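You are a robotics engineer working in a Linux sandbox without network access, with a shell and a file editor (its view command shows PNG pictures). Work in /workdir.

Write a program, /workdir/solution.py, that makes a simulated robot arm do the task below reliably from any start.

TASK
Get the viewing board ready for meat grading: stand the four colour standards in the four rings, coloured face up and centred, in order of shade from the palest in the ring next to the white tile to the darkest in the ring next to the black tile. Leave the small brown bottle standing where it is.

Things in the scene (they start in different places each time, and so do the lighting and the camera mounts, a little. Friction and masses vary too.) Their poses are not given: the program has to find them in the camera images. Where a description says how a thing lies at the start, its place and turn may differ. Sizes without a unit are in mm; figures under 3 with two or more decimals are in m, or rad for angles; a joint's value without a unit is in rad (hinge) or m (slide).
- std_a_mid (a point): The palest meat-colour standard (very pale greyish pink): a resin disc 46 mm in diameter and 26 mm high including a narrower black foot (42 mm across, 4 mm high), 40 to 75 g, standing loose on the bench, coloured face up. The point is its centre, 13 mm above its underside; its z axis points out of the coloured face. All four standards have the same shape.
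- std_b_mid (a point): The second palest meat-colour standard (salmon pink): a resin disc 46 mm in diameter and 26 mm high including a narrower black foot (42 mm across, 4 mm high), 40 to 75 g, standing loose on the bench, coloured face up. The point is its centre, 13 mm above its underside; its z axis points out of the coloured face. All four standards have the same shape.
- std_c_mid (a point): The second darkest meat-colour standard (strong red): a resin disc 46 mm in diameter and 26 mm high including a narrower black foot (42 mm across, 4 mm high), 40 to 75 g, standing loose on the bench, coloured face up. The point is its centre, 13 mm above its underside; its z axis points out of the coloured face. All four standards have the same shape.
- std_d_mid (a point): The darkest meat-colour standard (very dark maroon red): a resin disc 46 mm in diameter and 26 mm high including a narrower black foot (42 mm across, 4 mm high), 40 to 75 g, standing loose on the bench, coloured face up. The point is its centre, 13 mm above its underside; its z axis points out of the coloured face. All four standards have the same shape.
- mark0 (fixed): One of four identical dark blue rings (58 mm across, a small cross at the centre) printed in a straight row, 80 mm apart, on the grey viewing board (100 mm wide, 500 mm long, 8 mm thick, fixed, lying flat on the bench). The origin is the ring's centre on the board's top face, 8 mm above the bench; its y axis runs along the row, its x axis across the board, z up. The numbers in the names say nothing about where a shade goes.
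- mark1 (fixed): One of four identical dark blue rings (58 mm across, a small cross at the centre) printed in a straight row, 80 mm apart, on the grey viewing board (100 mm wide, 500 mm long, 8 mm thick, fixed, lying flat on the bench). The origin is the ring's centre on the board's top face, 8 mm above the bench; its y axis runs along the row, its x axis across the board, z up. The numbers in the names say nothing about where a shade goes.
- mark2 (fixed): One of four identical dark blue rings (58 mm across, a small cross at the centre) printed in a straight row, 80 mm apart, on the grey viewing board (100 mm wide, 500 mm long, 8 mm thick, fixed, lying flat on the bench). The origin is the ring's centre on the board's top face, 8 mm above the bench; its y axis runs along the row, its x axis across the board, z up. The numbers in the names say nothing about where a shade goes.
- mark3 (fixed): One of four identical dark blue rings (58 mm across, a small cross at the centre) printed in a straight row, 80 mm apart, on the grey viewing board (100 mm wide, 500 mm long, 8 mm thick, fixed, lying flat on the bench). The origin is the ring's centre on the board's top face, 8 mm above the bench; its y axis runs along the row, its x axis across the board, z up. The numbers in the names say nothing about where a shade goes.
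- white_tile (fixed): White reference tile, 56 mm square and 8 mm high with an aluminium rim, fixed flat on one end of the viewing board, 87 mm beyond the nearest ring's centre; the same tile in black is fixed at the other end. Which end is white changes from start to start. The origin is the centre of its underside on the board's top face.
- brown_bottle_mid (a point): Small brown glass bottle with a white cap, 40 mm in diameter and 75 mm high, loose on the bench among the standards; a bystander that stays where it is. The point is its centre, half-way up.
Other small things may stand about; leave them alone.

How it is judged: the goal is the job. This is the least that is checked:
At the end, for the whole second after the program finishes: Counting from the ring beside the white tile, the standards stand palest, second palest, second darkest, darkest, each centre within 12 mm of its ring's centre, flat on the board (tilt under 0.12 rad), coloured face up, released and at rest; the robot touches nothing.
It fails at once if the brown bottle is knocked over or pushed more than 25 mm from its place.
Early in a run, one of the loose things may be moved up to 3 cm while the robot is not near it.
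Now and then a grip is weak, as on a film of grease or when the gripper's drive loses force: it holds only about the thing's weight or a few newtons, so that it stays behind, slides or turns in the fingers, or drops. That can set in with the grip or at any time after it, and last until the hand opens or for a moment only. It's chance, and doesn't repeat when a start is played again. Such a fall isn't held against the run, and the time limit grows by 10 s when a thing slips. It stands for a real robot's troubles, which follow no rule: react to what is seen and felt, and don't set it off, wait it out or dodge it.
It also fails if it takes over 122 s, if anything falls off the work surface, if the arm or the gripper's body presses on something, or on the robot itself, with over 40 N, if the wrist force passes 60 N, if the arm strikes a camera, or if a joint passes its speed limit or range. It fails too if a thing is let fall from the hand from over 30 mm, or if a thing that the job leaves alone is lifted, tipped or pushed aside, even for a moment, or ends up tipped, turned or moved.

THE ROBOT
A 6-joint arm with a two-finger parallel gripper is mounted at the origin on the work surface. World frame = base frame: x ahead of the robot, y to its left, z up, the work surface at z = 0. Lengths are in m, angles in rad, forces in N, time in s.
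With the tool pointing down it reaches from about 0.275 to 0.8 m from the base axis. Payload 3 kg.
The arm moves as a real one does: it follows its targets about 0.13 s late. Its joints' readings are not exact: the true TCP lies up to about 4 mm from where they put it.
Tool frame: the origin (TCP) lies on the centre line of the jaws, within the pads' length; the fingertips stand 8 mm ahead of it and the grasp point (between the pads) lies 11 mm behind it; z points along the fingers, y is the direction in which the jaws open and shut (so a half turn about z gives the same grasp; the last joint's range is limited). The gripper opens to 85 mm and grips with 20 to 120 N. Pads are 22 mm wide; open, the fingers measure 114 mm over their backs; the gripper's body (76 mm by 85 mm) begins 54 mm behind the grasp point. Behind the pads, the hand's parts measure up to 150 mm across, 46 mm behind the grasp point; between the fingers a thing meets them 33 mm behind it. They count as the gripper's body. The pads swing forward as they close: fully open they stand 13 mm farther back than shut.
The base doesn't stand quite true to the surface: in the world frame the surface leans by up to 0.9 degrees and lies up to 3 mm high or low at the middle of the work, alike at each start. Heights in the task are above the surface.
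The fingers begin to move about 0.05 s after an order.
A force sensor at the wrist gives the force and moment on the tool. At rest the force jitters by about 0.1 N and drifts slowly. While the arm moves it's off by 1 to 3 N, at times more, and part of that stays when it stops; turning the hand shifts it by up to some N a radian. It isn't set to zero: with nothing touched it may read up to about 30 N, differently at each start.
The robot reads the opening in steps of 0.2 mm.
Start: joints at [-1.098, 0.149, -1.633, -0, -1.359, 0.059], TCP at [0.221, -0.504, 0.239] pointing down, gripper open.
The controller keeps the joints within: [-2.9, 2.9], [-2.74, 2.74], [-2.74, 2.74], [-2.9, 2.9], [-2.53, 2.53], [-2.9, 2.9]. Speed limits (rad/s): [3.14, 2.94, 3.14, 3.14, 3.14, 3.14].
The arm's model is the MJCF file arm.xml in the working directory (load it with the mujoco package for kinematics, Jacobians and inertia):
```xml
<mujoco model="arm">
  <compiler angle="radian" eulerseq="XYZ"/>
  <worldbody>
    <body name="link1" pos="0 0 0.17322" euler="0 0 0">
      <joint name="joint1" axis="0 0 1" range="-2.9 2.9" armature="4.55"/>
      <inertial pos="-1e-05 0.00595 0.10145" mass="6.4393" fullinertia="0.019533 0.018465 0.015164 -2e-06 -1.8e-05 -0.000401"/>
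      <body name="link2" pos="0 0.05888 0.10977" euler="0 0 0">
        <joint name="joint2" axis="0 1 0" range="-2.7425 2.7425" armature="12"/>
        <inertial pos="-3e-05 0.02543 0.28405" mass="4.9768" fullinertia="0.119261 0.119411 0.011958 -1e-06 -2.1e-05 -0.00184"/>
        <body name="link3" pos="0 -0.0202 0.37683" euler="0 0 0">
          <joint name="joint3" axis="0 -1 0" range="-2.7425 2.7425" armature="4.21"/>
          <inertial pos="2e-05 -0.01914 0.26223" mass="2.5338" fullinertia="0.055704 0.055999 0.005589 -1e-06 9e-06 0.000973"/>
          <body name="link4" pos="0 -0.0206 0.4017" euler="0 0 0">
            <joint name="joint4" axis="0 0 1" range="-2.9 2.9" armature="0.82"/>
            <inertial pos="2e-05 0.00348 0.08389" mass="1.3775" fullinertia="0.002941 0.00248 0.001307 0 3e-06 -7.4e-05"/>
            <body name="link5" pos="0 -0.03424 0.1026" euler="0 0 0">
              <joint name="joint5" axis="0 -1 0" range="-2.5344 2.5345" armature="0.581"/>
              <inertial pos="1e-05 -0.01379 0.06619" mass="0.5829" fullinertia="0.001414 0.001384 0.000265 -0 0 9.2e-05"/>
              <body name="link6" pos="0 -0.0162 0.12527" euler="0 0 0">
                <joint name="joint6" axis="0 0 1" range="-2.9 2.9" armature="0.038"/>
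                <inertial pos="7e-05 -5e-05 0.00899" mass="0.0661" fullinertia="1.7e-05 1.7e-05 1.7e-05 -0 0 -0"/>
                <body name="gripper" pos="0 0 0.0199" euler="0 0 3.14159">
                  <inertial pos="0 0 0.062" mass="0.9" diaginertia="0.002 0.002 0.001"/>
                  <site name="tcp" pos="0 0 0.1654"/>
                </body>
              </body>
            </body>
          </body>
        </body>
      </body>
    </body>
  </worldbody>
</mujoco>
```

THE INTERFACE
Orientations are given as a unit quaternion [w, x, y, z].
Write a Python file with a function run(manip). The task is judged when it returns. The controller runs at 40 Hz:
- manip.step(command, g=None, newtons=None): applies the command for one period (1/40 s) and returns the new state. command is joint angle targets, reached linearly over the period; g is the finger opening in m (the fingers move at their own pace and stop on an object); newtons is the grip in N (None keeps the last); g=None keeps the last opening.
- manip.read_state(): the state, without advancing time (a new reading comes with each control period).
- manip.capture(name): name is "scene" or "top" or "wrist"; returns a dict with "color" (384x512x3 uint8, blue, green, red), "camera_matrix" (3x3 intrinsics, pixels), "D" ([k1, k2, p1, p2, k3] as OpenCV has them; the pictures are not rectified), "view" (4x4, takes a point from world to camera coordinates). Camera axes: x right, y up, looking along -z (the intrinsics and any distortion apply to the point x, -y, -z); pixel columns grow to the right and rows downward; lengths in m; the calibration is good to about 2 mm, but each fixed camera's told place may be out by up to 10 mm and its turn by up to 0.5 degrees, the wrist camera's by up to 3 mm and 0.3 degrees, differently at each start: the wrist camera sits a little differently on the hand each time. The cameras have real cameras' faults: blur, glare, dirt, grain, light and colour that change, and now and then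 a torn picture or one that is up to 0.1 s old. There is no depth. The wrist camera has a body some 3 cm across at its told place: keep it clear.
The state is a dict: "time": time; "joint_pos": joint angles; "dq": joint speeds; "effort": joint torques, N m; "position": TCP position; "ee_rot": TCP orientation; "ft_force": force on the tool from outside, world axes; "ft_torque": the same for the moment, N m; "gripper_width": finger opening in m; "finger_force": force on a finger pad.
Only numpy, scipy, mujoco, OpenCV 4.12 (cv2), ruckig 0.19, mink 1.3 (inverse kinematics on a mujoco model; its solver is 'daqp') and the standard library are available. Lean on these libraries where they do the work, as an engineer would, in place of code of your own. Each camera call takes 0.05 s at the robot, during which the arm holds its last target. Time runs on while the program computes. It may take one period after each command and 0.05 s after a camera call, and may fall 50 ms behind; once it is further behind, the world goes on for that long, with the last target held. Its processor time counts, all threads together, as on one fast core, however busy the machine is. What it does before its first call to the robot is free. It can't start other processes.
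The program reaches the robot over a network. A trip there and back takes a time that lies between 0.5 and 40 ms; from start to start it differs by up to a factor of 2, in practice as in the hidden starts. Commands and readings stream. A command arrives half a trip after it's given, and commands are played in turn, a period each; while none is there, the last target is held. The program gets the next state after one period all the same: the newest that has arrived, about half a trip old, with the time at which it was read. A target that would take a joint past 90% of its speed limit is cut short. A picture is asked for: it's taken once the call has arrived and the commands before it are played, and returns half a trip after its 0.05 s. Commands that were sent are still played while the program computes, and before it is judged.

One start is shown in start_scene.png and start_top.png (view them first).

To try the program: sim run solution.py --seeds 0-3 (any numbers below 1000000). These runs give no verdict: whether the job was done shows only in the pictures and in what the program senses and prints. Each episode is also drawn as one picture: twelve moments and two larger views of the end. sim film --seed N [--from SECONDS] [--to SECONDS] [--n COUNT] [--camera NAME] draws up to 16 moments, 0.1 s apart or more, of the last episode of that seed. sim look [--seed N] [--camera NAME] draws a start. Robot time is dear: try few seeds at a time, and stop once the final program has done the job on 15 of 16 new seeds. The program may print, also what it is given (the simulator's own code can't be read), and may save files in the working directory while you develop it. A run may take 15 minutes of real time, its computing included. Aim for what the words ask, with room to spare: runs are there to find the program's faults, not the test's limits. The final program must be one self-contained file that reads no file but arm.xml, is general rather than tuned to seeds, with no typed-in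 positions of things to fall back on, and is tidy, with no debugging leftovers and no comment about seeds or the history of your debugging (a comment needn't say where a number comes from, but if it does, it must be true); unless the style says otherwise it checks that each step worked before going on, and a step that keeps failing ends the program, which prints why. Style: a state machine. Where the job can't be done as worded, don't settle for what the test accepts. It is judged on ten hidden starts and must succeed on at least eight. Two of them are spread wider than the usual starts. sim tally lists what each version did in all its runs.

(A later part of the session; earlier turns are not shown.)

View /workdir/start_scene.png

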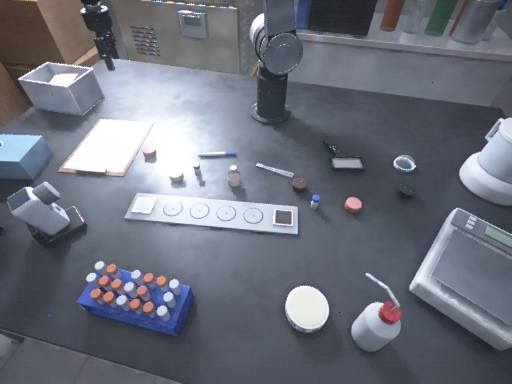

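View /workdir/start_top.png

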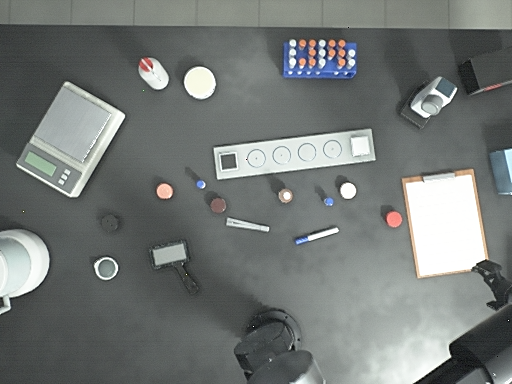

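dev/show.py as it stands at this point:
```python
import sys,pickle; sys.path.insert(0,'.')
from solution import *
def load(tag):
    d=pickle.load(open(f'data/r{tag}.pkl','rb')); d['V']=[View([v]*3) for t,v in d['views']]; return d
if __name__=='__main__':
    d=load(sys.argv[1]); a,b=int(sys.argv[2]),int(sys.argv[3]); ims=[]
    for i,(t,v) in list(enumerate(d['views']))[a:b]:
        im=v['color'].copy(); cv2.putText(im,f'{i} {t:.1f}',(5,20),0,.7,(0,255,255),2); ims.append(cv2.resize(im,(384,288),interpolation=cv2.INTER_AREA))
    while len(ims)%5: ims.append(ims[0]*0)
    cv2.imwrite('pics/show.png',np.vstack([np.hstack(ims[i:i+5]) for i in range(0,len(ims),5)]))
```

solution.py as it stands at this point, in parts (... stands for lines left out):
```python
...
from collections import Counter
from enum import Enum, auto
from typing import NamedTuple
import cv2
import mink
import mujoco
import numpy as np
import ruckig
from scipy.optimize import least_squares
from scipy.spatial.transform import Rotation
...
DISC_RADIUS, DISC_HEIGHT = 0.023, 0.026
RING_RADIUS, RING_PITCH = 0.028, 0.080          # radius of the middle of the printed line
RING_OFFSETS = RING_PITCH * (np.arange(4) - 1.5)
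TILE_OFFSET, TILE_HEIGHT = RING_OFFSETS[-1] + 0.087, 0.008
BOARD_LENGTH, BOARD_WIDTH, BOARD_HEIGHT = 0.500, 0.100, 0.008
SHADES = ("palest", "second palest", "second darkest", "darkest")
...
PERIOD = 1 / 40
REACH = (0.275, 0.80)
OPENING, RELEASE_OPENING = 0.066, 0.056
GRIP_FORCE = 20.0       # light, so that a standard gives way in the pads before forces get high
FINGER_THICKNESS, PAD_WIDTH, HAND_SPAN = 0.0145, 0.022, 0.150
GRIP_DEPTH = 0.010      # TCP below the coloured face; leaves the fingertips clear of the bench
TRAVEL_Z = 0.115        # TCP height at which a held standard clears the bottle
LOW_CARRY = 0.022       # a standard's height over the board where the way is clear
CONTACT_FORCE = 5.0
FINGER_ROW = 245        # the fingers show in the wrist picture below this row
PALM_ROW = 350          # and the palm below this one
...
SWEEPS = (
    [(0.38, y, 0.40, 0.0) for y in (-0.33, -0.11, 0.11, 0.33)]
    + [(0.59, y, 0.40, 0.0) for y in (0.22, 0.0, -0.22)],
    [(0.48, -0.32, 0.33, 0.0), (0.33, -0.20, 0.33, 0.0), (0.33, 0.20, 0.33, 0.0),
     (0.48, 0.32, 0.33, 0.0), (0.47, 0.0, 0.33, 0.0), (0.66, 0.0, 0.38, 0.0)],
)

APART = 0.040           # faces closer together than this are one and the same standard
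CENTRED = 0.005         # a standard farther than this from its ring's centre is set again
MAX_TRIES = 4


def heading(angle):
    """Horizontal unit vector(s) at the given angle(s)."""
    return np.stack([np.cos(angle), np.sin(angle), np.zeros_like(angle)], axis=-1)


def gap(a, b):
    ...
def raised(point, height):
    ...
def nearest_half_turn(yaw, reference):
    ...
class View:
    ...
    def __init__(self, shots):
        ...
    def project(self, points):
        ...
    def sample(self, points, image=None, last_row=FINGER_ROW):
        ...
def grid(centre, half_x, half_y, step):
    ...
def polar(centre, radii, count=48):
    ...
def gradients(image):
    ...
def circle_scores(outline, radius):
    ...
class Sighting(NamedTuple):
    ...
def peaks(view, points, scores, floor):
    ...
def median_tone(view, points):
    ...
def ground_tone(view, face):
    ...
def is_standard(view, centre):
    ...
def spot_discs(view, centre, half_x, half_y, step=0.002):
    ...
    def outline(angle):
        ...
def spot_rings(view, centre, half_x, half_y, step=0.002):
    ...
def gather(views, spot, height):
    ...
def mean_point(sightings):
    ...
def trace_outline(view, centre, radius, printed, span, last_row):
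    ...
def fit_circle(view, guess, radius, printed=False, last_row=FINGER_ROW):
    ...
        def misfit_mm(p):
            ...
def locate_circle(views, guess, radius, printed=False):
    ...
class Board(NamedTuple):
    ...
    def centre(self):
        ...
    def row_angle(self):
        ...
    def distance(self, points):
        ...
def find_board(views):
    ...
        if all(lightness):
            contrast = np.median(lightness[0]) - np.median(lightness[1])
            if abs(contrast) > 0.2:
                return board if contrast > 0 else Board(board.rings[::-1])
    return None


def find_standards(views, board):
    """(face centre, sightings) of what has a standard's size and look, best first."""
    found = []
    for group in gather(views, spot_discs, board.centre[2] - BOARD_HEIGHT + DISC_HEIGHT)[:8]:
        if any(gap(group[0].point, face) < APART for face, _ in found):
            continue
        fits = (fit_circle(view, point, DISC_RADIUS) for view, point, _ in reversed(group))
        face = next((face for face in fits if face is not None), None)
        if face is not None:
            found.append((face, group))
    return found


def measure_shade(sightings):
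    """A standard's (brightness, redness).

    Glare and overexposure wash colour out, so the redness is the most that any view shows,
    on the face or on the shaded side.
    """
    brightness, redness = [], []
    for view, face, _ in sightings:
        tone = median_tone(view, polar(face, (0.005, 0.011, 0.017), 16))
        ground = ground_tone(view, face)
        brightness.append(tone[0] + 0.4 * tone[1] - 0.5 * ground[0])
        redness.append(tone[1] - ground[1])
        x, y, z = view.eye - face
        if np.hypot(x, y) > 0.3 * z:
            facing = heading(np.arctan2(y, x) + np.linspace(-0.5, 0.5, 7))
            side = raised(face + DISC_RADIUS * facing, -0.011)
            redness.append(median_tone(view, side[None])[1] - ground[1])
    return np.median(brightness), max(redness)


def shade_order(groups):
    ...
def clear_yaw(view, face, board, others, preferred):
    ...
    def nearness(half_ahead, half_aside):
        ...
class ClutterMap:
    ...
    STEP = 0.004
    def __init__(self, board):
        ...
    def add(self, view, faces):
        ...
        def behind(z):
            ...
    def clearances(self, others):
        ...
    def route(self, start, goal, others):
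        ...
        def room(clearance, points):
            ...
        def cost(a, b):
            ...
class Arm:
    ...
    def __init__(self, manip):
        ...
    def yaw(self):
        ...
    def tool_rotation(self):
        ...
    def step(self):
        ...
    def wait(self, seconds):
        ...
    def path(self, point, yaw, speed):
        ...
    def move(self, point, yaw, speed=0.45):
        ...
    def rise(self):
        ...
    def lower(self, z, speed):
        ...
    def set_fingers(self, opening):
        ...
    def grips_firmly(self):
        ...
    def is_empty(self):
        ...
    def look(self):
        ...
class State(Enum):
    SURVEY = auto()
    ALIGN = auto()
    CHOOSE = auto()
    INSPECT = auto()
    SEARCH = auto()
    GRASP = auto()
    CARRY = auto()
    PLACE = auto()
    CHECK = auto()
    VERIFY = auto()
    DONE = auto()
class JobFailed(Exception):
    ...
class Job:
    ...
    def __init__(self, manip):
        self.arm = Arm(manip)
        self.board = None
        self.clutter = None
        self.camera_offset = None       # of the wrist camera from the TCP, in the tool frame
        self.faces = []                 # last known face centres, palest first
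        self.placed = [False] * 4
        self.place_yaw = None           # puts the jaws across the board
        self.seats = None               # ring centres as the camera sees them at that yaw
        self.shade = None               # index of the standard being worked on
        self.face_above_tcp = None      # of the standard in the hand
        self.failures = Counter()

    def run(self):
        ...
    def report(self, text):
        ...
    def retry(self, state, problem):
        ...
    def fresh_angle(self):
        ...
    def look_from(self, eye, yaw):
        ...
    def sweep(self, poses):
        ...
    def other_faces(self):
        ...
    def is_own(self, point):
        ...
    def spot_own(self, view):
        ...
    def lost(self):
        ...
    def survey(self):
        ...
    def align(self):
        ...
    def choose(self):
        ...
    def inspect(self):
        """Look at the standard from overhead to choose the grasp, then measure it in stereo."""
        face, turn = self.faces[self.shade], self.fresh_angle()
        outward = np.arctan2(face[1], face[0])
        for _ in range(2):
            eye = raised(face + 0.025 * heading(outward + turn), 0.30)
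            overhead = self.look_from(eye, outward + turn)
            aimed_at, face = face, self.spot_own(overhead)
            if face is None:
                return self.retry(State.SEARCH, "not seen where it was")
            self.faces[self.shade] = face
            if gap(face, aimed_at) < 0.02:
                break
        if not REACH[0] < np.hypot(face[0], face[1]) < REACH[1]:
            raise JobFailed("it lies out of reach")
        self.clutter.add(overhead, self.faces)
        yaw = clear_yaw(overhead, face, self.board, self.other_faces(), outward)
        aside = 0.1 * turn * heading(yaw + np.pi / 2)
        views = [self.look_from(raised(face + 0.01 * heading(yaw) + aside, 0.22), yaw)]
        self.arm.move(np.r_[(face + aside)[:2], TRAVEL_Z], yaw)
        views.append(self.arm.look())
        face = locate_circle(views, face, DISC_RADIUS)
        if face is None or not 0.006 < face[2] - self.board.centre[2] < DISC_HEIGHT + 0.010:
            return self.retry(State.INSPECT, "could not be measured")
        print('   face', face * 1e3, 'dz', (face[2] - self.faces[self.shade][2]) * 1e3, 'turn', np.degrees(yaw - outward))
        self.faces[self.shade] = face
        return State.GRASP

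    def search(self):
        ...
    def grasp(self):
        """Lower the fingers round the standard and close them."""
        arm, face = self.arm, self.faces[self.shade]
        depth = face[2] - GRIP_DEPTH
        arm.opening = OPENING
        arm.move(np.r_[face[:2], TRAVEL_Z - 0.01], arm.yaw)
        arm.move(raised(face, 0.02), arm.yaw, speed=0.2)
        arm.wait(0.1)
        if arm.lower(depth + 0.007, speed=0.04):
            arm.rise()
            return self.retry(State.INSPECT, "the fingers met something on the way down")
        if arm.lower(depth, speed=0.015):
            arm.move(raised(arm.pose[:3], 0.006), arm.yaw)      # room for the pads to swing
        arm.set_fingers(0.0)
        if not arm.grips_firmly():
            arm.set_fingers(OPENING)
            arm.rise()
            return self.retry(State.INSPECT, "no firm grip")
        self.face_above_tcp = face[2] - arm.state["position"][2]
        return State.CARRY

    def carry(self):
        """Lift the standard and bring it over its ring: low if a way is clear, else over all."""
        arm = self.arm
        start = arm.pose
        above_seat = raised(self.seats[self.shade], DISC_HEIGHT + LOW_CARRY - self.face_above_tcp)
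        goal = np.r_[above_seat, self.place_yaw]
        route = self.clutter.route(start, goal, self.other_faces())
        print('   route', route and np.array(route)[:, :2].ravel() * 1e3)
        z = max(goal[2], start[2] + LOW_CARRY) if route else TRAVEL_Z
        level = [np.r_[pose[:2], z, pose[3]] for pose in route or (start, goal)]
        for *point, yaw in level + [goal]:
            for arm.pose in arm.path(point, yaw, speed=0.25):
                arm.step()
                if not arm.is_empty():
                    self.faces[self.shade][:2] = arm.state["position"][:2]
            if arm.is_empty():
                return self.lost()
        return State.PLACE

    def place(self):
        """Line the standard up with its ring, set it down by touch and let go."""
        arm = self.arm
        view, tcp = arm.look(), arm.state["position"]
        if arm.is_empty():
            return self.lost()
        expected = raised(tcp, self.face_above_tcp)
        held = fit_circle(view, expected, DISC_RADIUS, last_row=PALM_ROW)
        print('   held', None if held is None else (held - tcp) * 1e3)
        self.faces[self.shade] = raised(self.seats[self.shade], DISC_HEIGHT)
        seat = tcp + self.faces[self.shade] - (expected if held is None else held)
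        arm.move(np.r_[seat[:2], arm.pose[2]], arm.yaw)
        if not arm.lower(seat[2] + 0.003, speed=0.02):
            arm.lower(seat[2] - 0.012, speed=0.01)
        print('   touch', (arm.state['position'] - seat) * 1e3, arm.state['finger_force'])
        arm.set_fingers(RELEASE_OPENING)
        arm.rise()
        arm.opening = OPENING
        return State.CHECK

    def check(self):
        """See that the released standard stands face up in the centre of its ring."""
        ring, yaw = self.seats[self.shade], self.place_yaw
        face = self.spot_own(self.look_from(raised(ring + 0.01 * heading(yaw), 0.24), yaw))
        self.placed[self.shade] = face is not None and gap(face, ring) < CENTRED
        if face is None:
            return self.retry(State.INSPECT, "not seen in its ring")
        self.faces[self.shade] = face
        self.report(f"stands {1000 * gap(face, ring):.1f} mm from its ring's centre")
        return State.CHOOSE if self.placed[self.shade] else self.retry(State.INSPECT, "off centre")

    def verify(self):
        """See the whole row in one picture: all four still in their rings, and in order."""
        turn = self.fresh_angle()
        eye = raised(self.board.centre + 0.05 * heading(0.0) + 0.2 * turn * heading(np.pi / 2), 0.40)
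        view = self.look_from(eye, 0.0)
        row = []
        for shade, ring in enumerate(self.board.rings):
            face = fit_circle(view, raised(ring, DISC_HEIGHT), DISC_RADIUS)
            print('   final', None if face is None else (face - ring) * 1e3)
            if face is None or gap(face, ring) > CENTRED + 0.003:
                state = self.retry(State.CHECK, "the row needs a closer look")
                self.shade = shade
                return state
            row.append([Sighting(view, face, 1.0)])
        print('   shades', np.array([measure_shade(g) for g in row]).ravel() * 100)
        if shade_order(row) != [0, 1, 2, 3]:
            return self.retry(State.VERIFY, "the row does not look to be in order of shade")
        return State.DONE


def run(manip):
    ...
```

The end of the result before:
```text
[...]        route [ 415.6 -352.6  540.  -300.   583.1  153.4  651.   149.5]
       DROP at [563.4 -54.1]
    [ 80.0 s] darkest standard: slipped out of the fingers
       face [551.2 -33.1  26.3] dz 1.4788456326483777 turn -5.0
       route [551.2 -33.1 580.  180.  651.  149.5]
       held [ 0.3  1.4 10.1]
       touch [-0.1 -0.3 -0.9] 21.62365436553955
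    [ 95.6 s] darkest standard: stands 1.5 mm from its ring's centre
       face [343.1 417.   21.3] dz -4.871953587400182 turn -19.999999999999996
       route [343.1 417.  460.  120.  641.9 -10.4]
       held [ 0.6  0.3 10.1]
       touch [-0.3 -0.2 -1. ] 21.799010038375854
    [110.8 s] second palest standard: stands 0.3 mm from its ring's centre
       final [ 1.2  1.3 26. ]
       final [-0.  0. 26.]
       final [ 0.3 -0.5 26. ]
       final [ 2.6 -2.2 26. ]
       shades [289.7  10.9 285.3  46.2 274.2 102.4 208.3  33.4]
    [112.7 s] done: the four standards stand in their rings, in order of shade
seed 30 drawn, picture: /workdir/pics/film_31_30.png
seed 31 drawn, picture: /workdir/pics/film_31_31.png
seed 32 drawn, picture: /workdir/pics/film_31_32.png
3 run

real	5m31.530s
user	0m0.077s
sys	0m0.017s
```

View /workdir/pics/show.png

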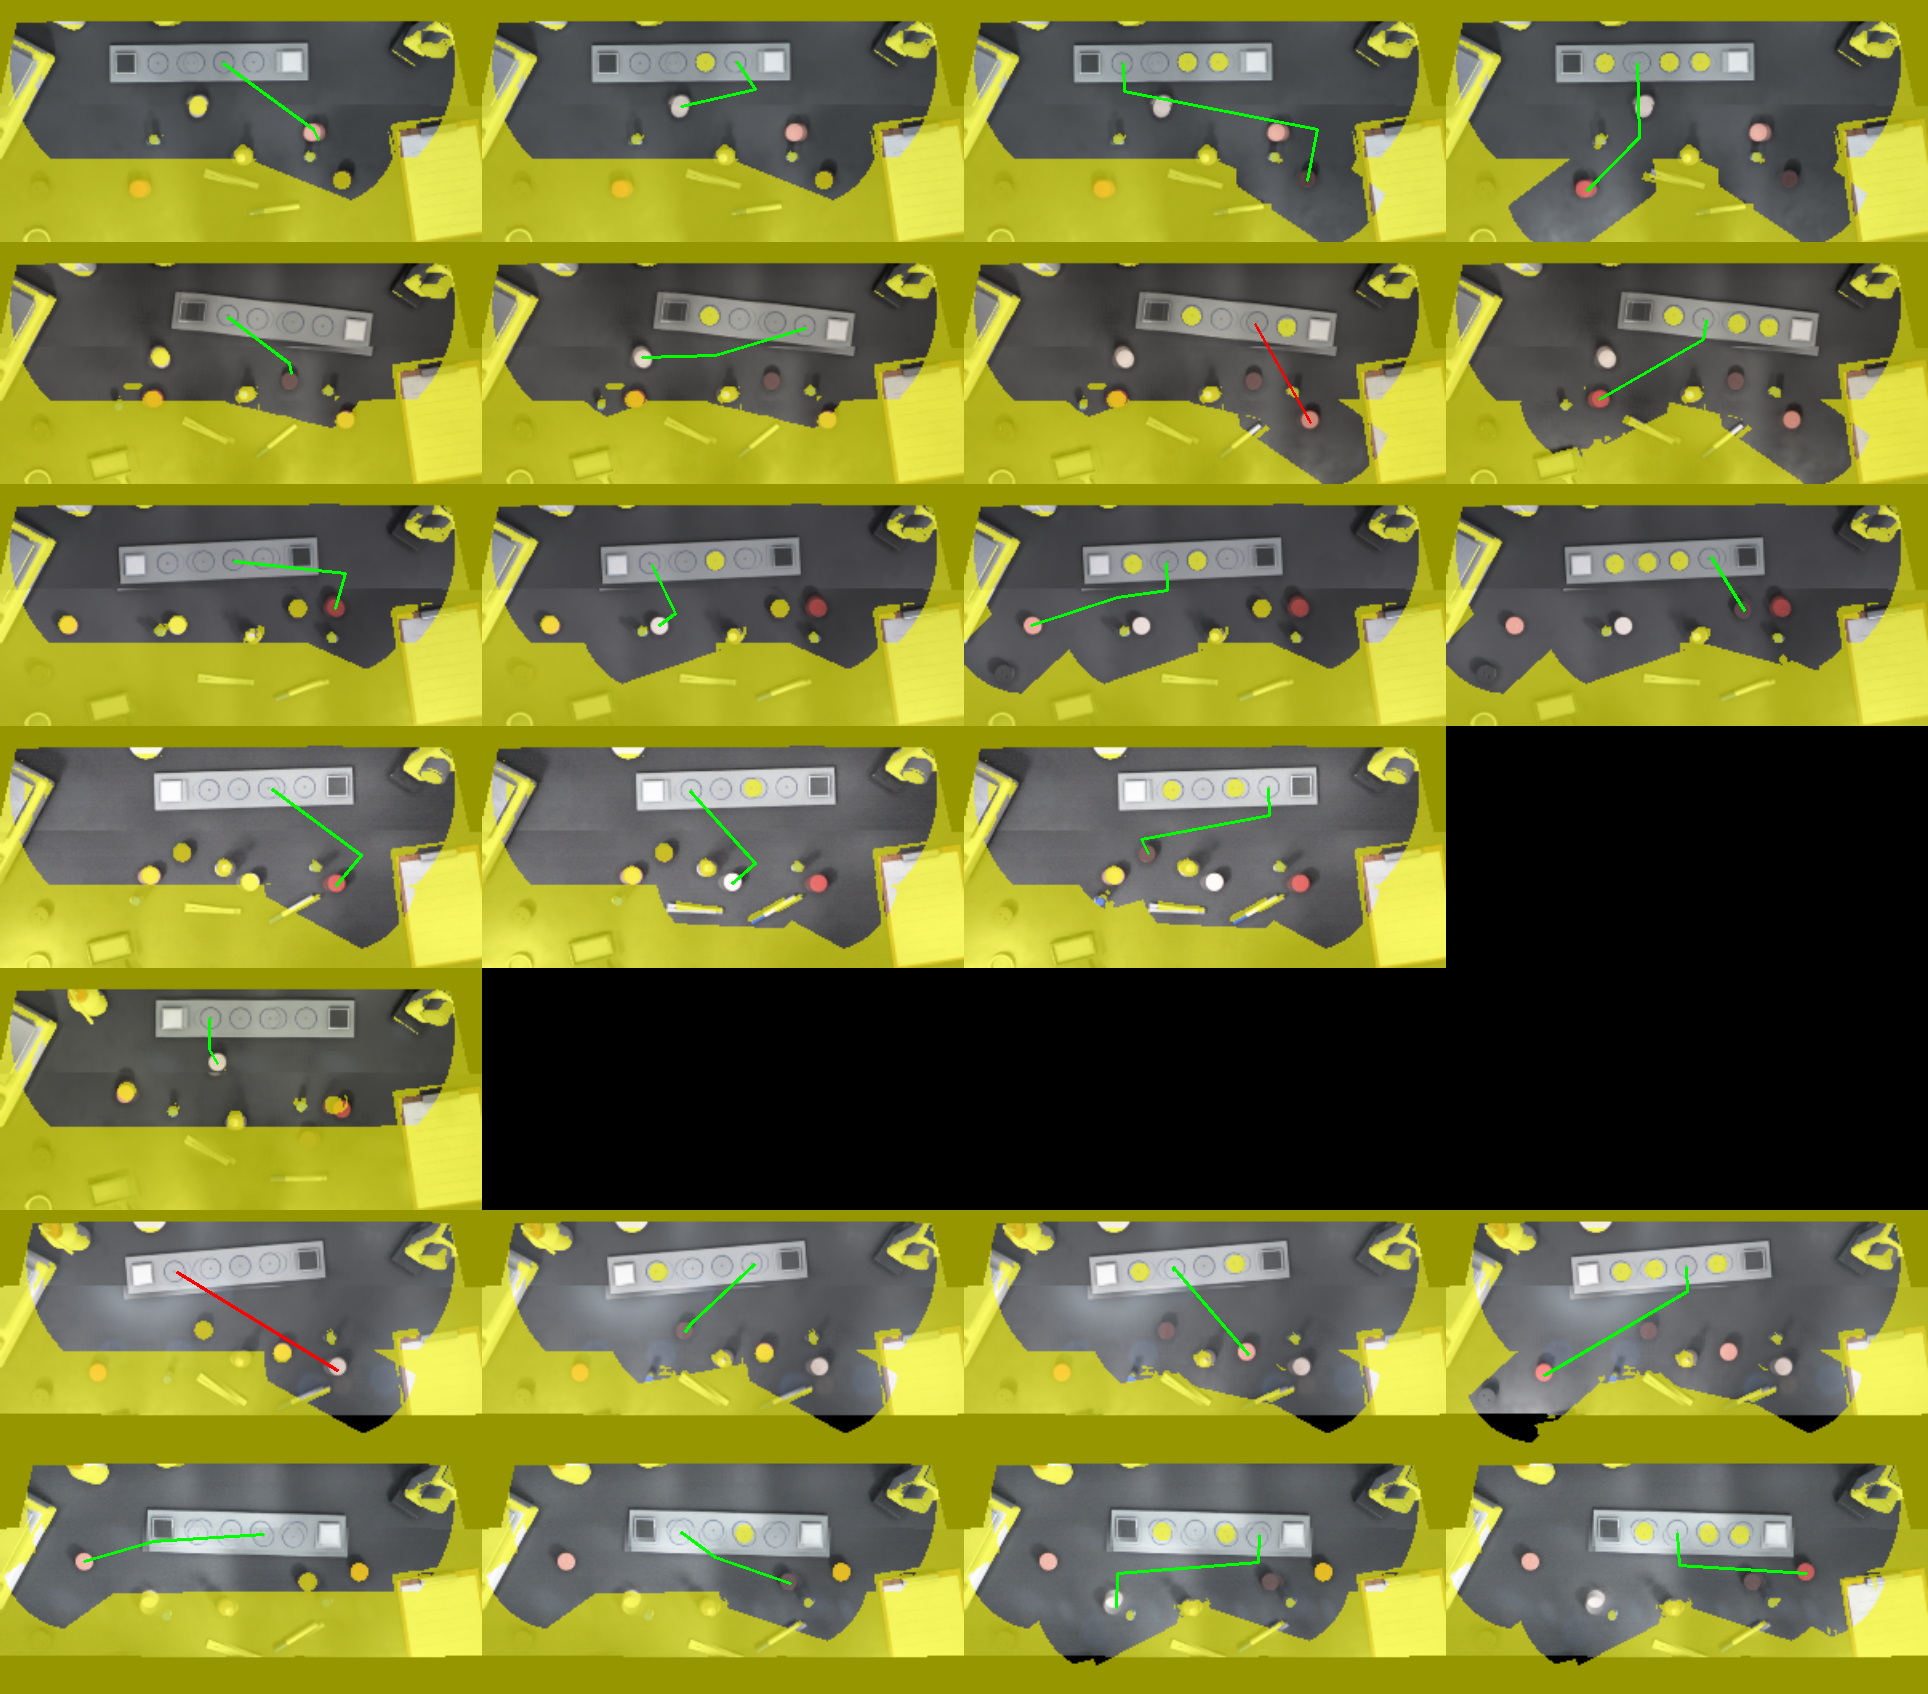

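```bash
cd /workdir; python - <<'E'
s=open('solution.py').read()
def rep(a,b):
    global s
    assert s.count(a)==1,(s.count(a),a)
    s=s.replace(a,b)
def between(a,b,new):
    global s
    i=s.index(a); j=s.index(b,i); s=s[:i]+new+s[j:]
between("def find_standards","def measure_shade",'''def find_standards(views, board):
    """(face centre, sightings) of what has a standard's size and look, best first.

    Groups too close to be two standards are one that was moved; the latest sighting counts.
    """
    groups = []
    for group in gather(views, spot_discs, board.centre[2] - BOARD_HEIGHT + DISC_HEIGHT)[:8]:
        same = next((g for g in groups if gap(g[0].point, group[0].point) < APART), None)
        if same is None:
            groups.append(group)
        else:
            same.extend(group)
    found = []
    for group in groups:
        group.sort(key=lambda sighting: -views.index(sighting.view))
        fits = (fit_circle(view, point, DISC_RADIUS) for view, point, _ in group)
        face = next((face for face in fits if face is not None), None)
        if face is not None:
            found.append((face, group))
    return found


''')
rep("< DISC_HEIGHT + 0.010:","< DISC_HEIGHT + 0.013:")
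rep("        self.face_above_tcp = None      # of the standard in the hand\n","        self.in_hand = np.zeros(3)      # where a held face is expected to appear, from the TCP\n        self.released_at = None         # the TCP when the last standard was let go\n")
rep("self.face_above_tcp = face[2]","self.in_hand[2] = face[2]")
rep("LOW_CARRY - self.face_above_tcp","LOW_CARRY - self.in_hand[2]")
rep("expected = raised(tcp, self.face_above_tcp)","expected = tcp + self.in_hand")
rep("        arm.set_fingers(RELEASE_OPENING)\n","        self.released_at = arm.state[\"position\"]\n        arm.set_fingers(RELEASE_OPENING)\n")
between("        self.placed[self.shade] = face is not None and gap","    def verify",'''        self.placed[self.shade] = False
        if face is None:
            return self.retry(State.INSPECT, "not seen in its ring")
        self.faces[self.shade] = face
        if gap(face, self.released_at) < CENTRED:
            self.in_hand[:2] = (face - self.released_at)[:2]
        self.report(f"stands {1000 * gap(face, ring):.1f} mm from its ring's centre")
        time_needed = MOVE_TIME * self.placed.count(False)
        hurried = self.arm.state["time"] + time_needed > TIME_LIMIT
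        if gap(face, ring) > (NEARLY_CENTRED if hurried else CENTRED):
            return self.retry(State.INSPECT, "off centre")
        self.placed[self.shade] = True
        return State.CHOOSE

''')
rep("MAX_TRIES = 4\n","NEARLY_CENTRED = 0.009  # unless time is short and it is within this\nTIME_LIMIT, MOVE_TIME = 122.0, 19.0     # s; for the job, and to allow for moving one standard\nMAX_TRIES = 4\n")
rep('''            face = fit_circle(view, raised(ring, DISC_HEIGHT), DISC_RADIUS)
''','''            left_at = ring + self.faces[shade] - self.seats[shade]
            face = fit_circle(view, left_at, DISC_RADIUS)
''')
rep("gap(face, ring) > CENTRED + 0.003:","gap(face, left_at) > CENTRED:")
open('solution.py','w').write(s)
E
python dev/t7.py 732322047865 731776828995 732045031114; cp pics/show.png pics/routes.png; python dev/show.py 732322047865 7 37
```

View /workdir/pics/routes.png

View /workdir/pics/show.png

```text
732322047865 [7.  7.5 7.9 8.3] 4
   z 23.63851924167828
   z 22.796585365092774
   z 24.65934923026585
   z None
  t 0.06559597800000017
731776828995 [6.3 6.  5.8 5.6] 4
   z 21.133409325608064
   z 25.118120303335136
   z 22.536957639639205
   z 21.004616840509133
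  t 0.12741402300000004
732045031114 [7.6 8.  8.3 8.7] 4
   z 23.61286617570329
   z 1.2807174018251606
   z None
Traceback (most recent call last):
  File "/workdir/dev/t7.py", line 21, in <module>
    m.add(v,faces); y=clear_yaw(v,f,b,oth,np.arctan2(f[1],f[0]))
    ~~~~~^^^^^^^^^
  File "/workdir/solution.py", line 426, in add
    offset = np.linalg.norm((behind(face[2] - DISC_HEIGHT / 2) - face)[..., :2], axis=2)
                                    ~~~~^^^
TypeError: 'NoneType' object is not subscriptable
```

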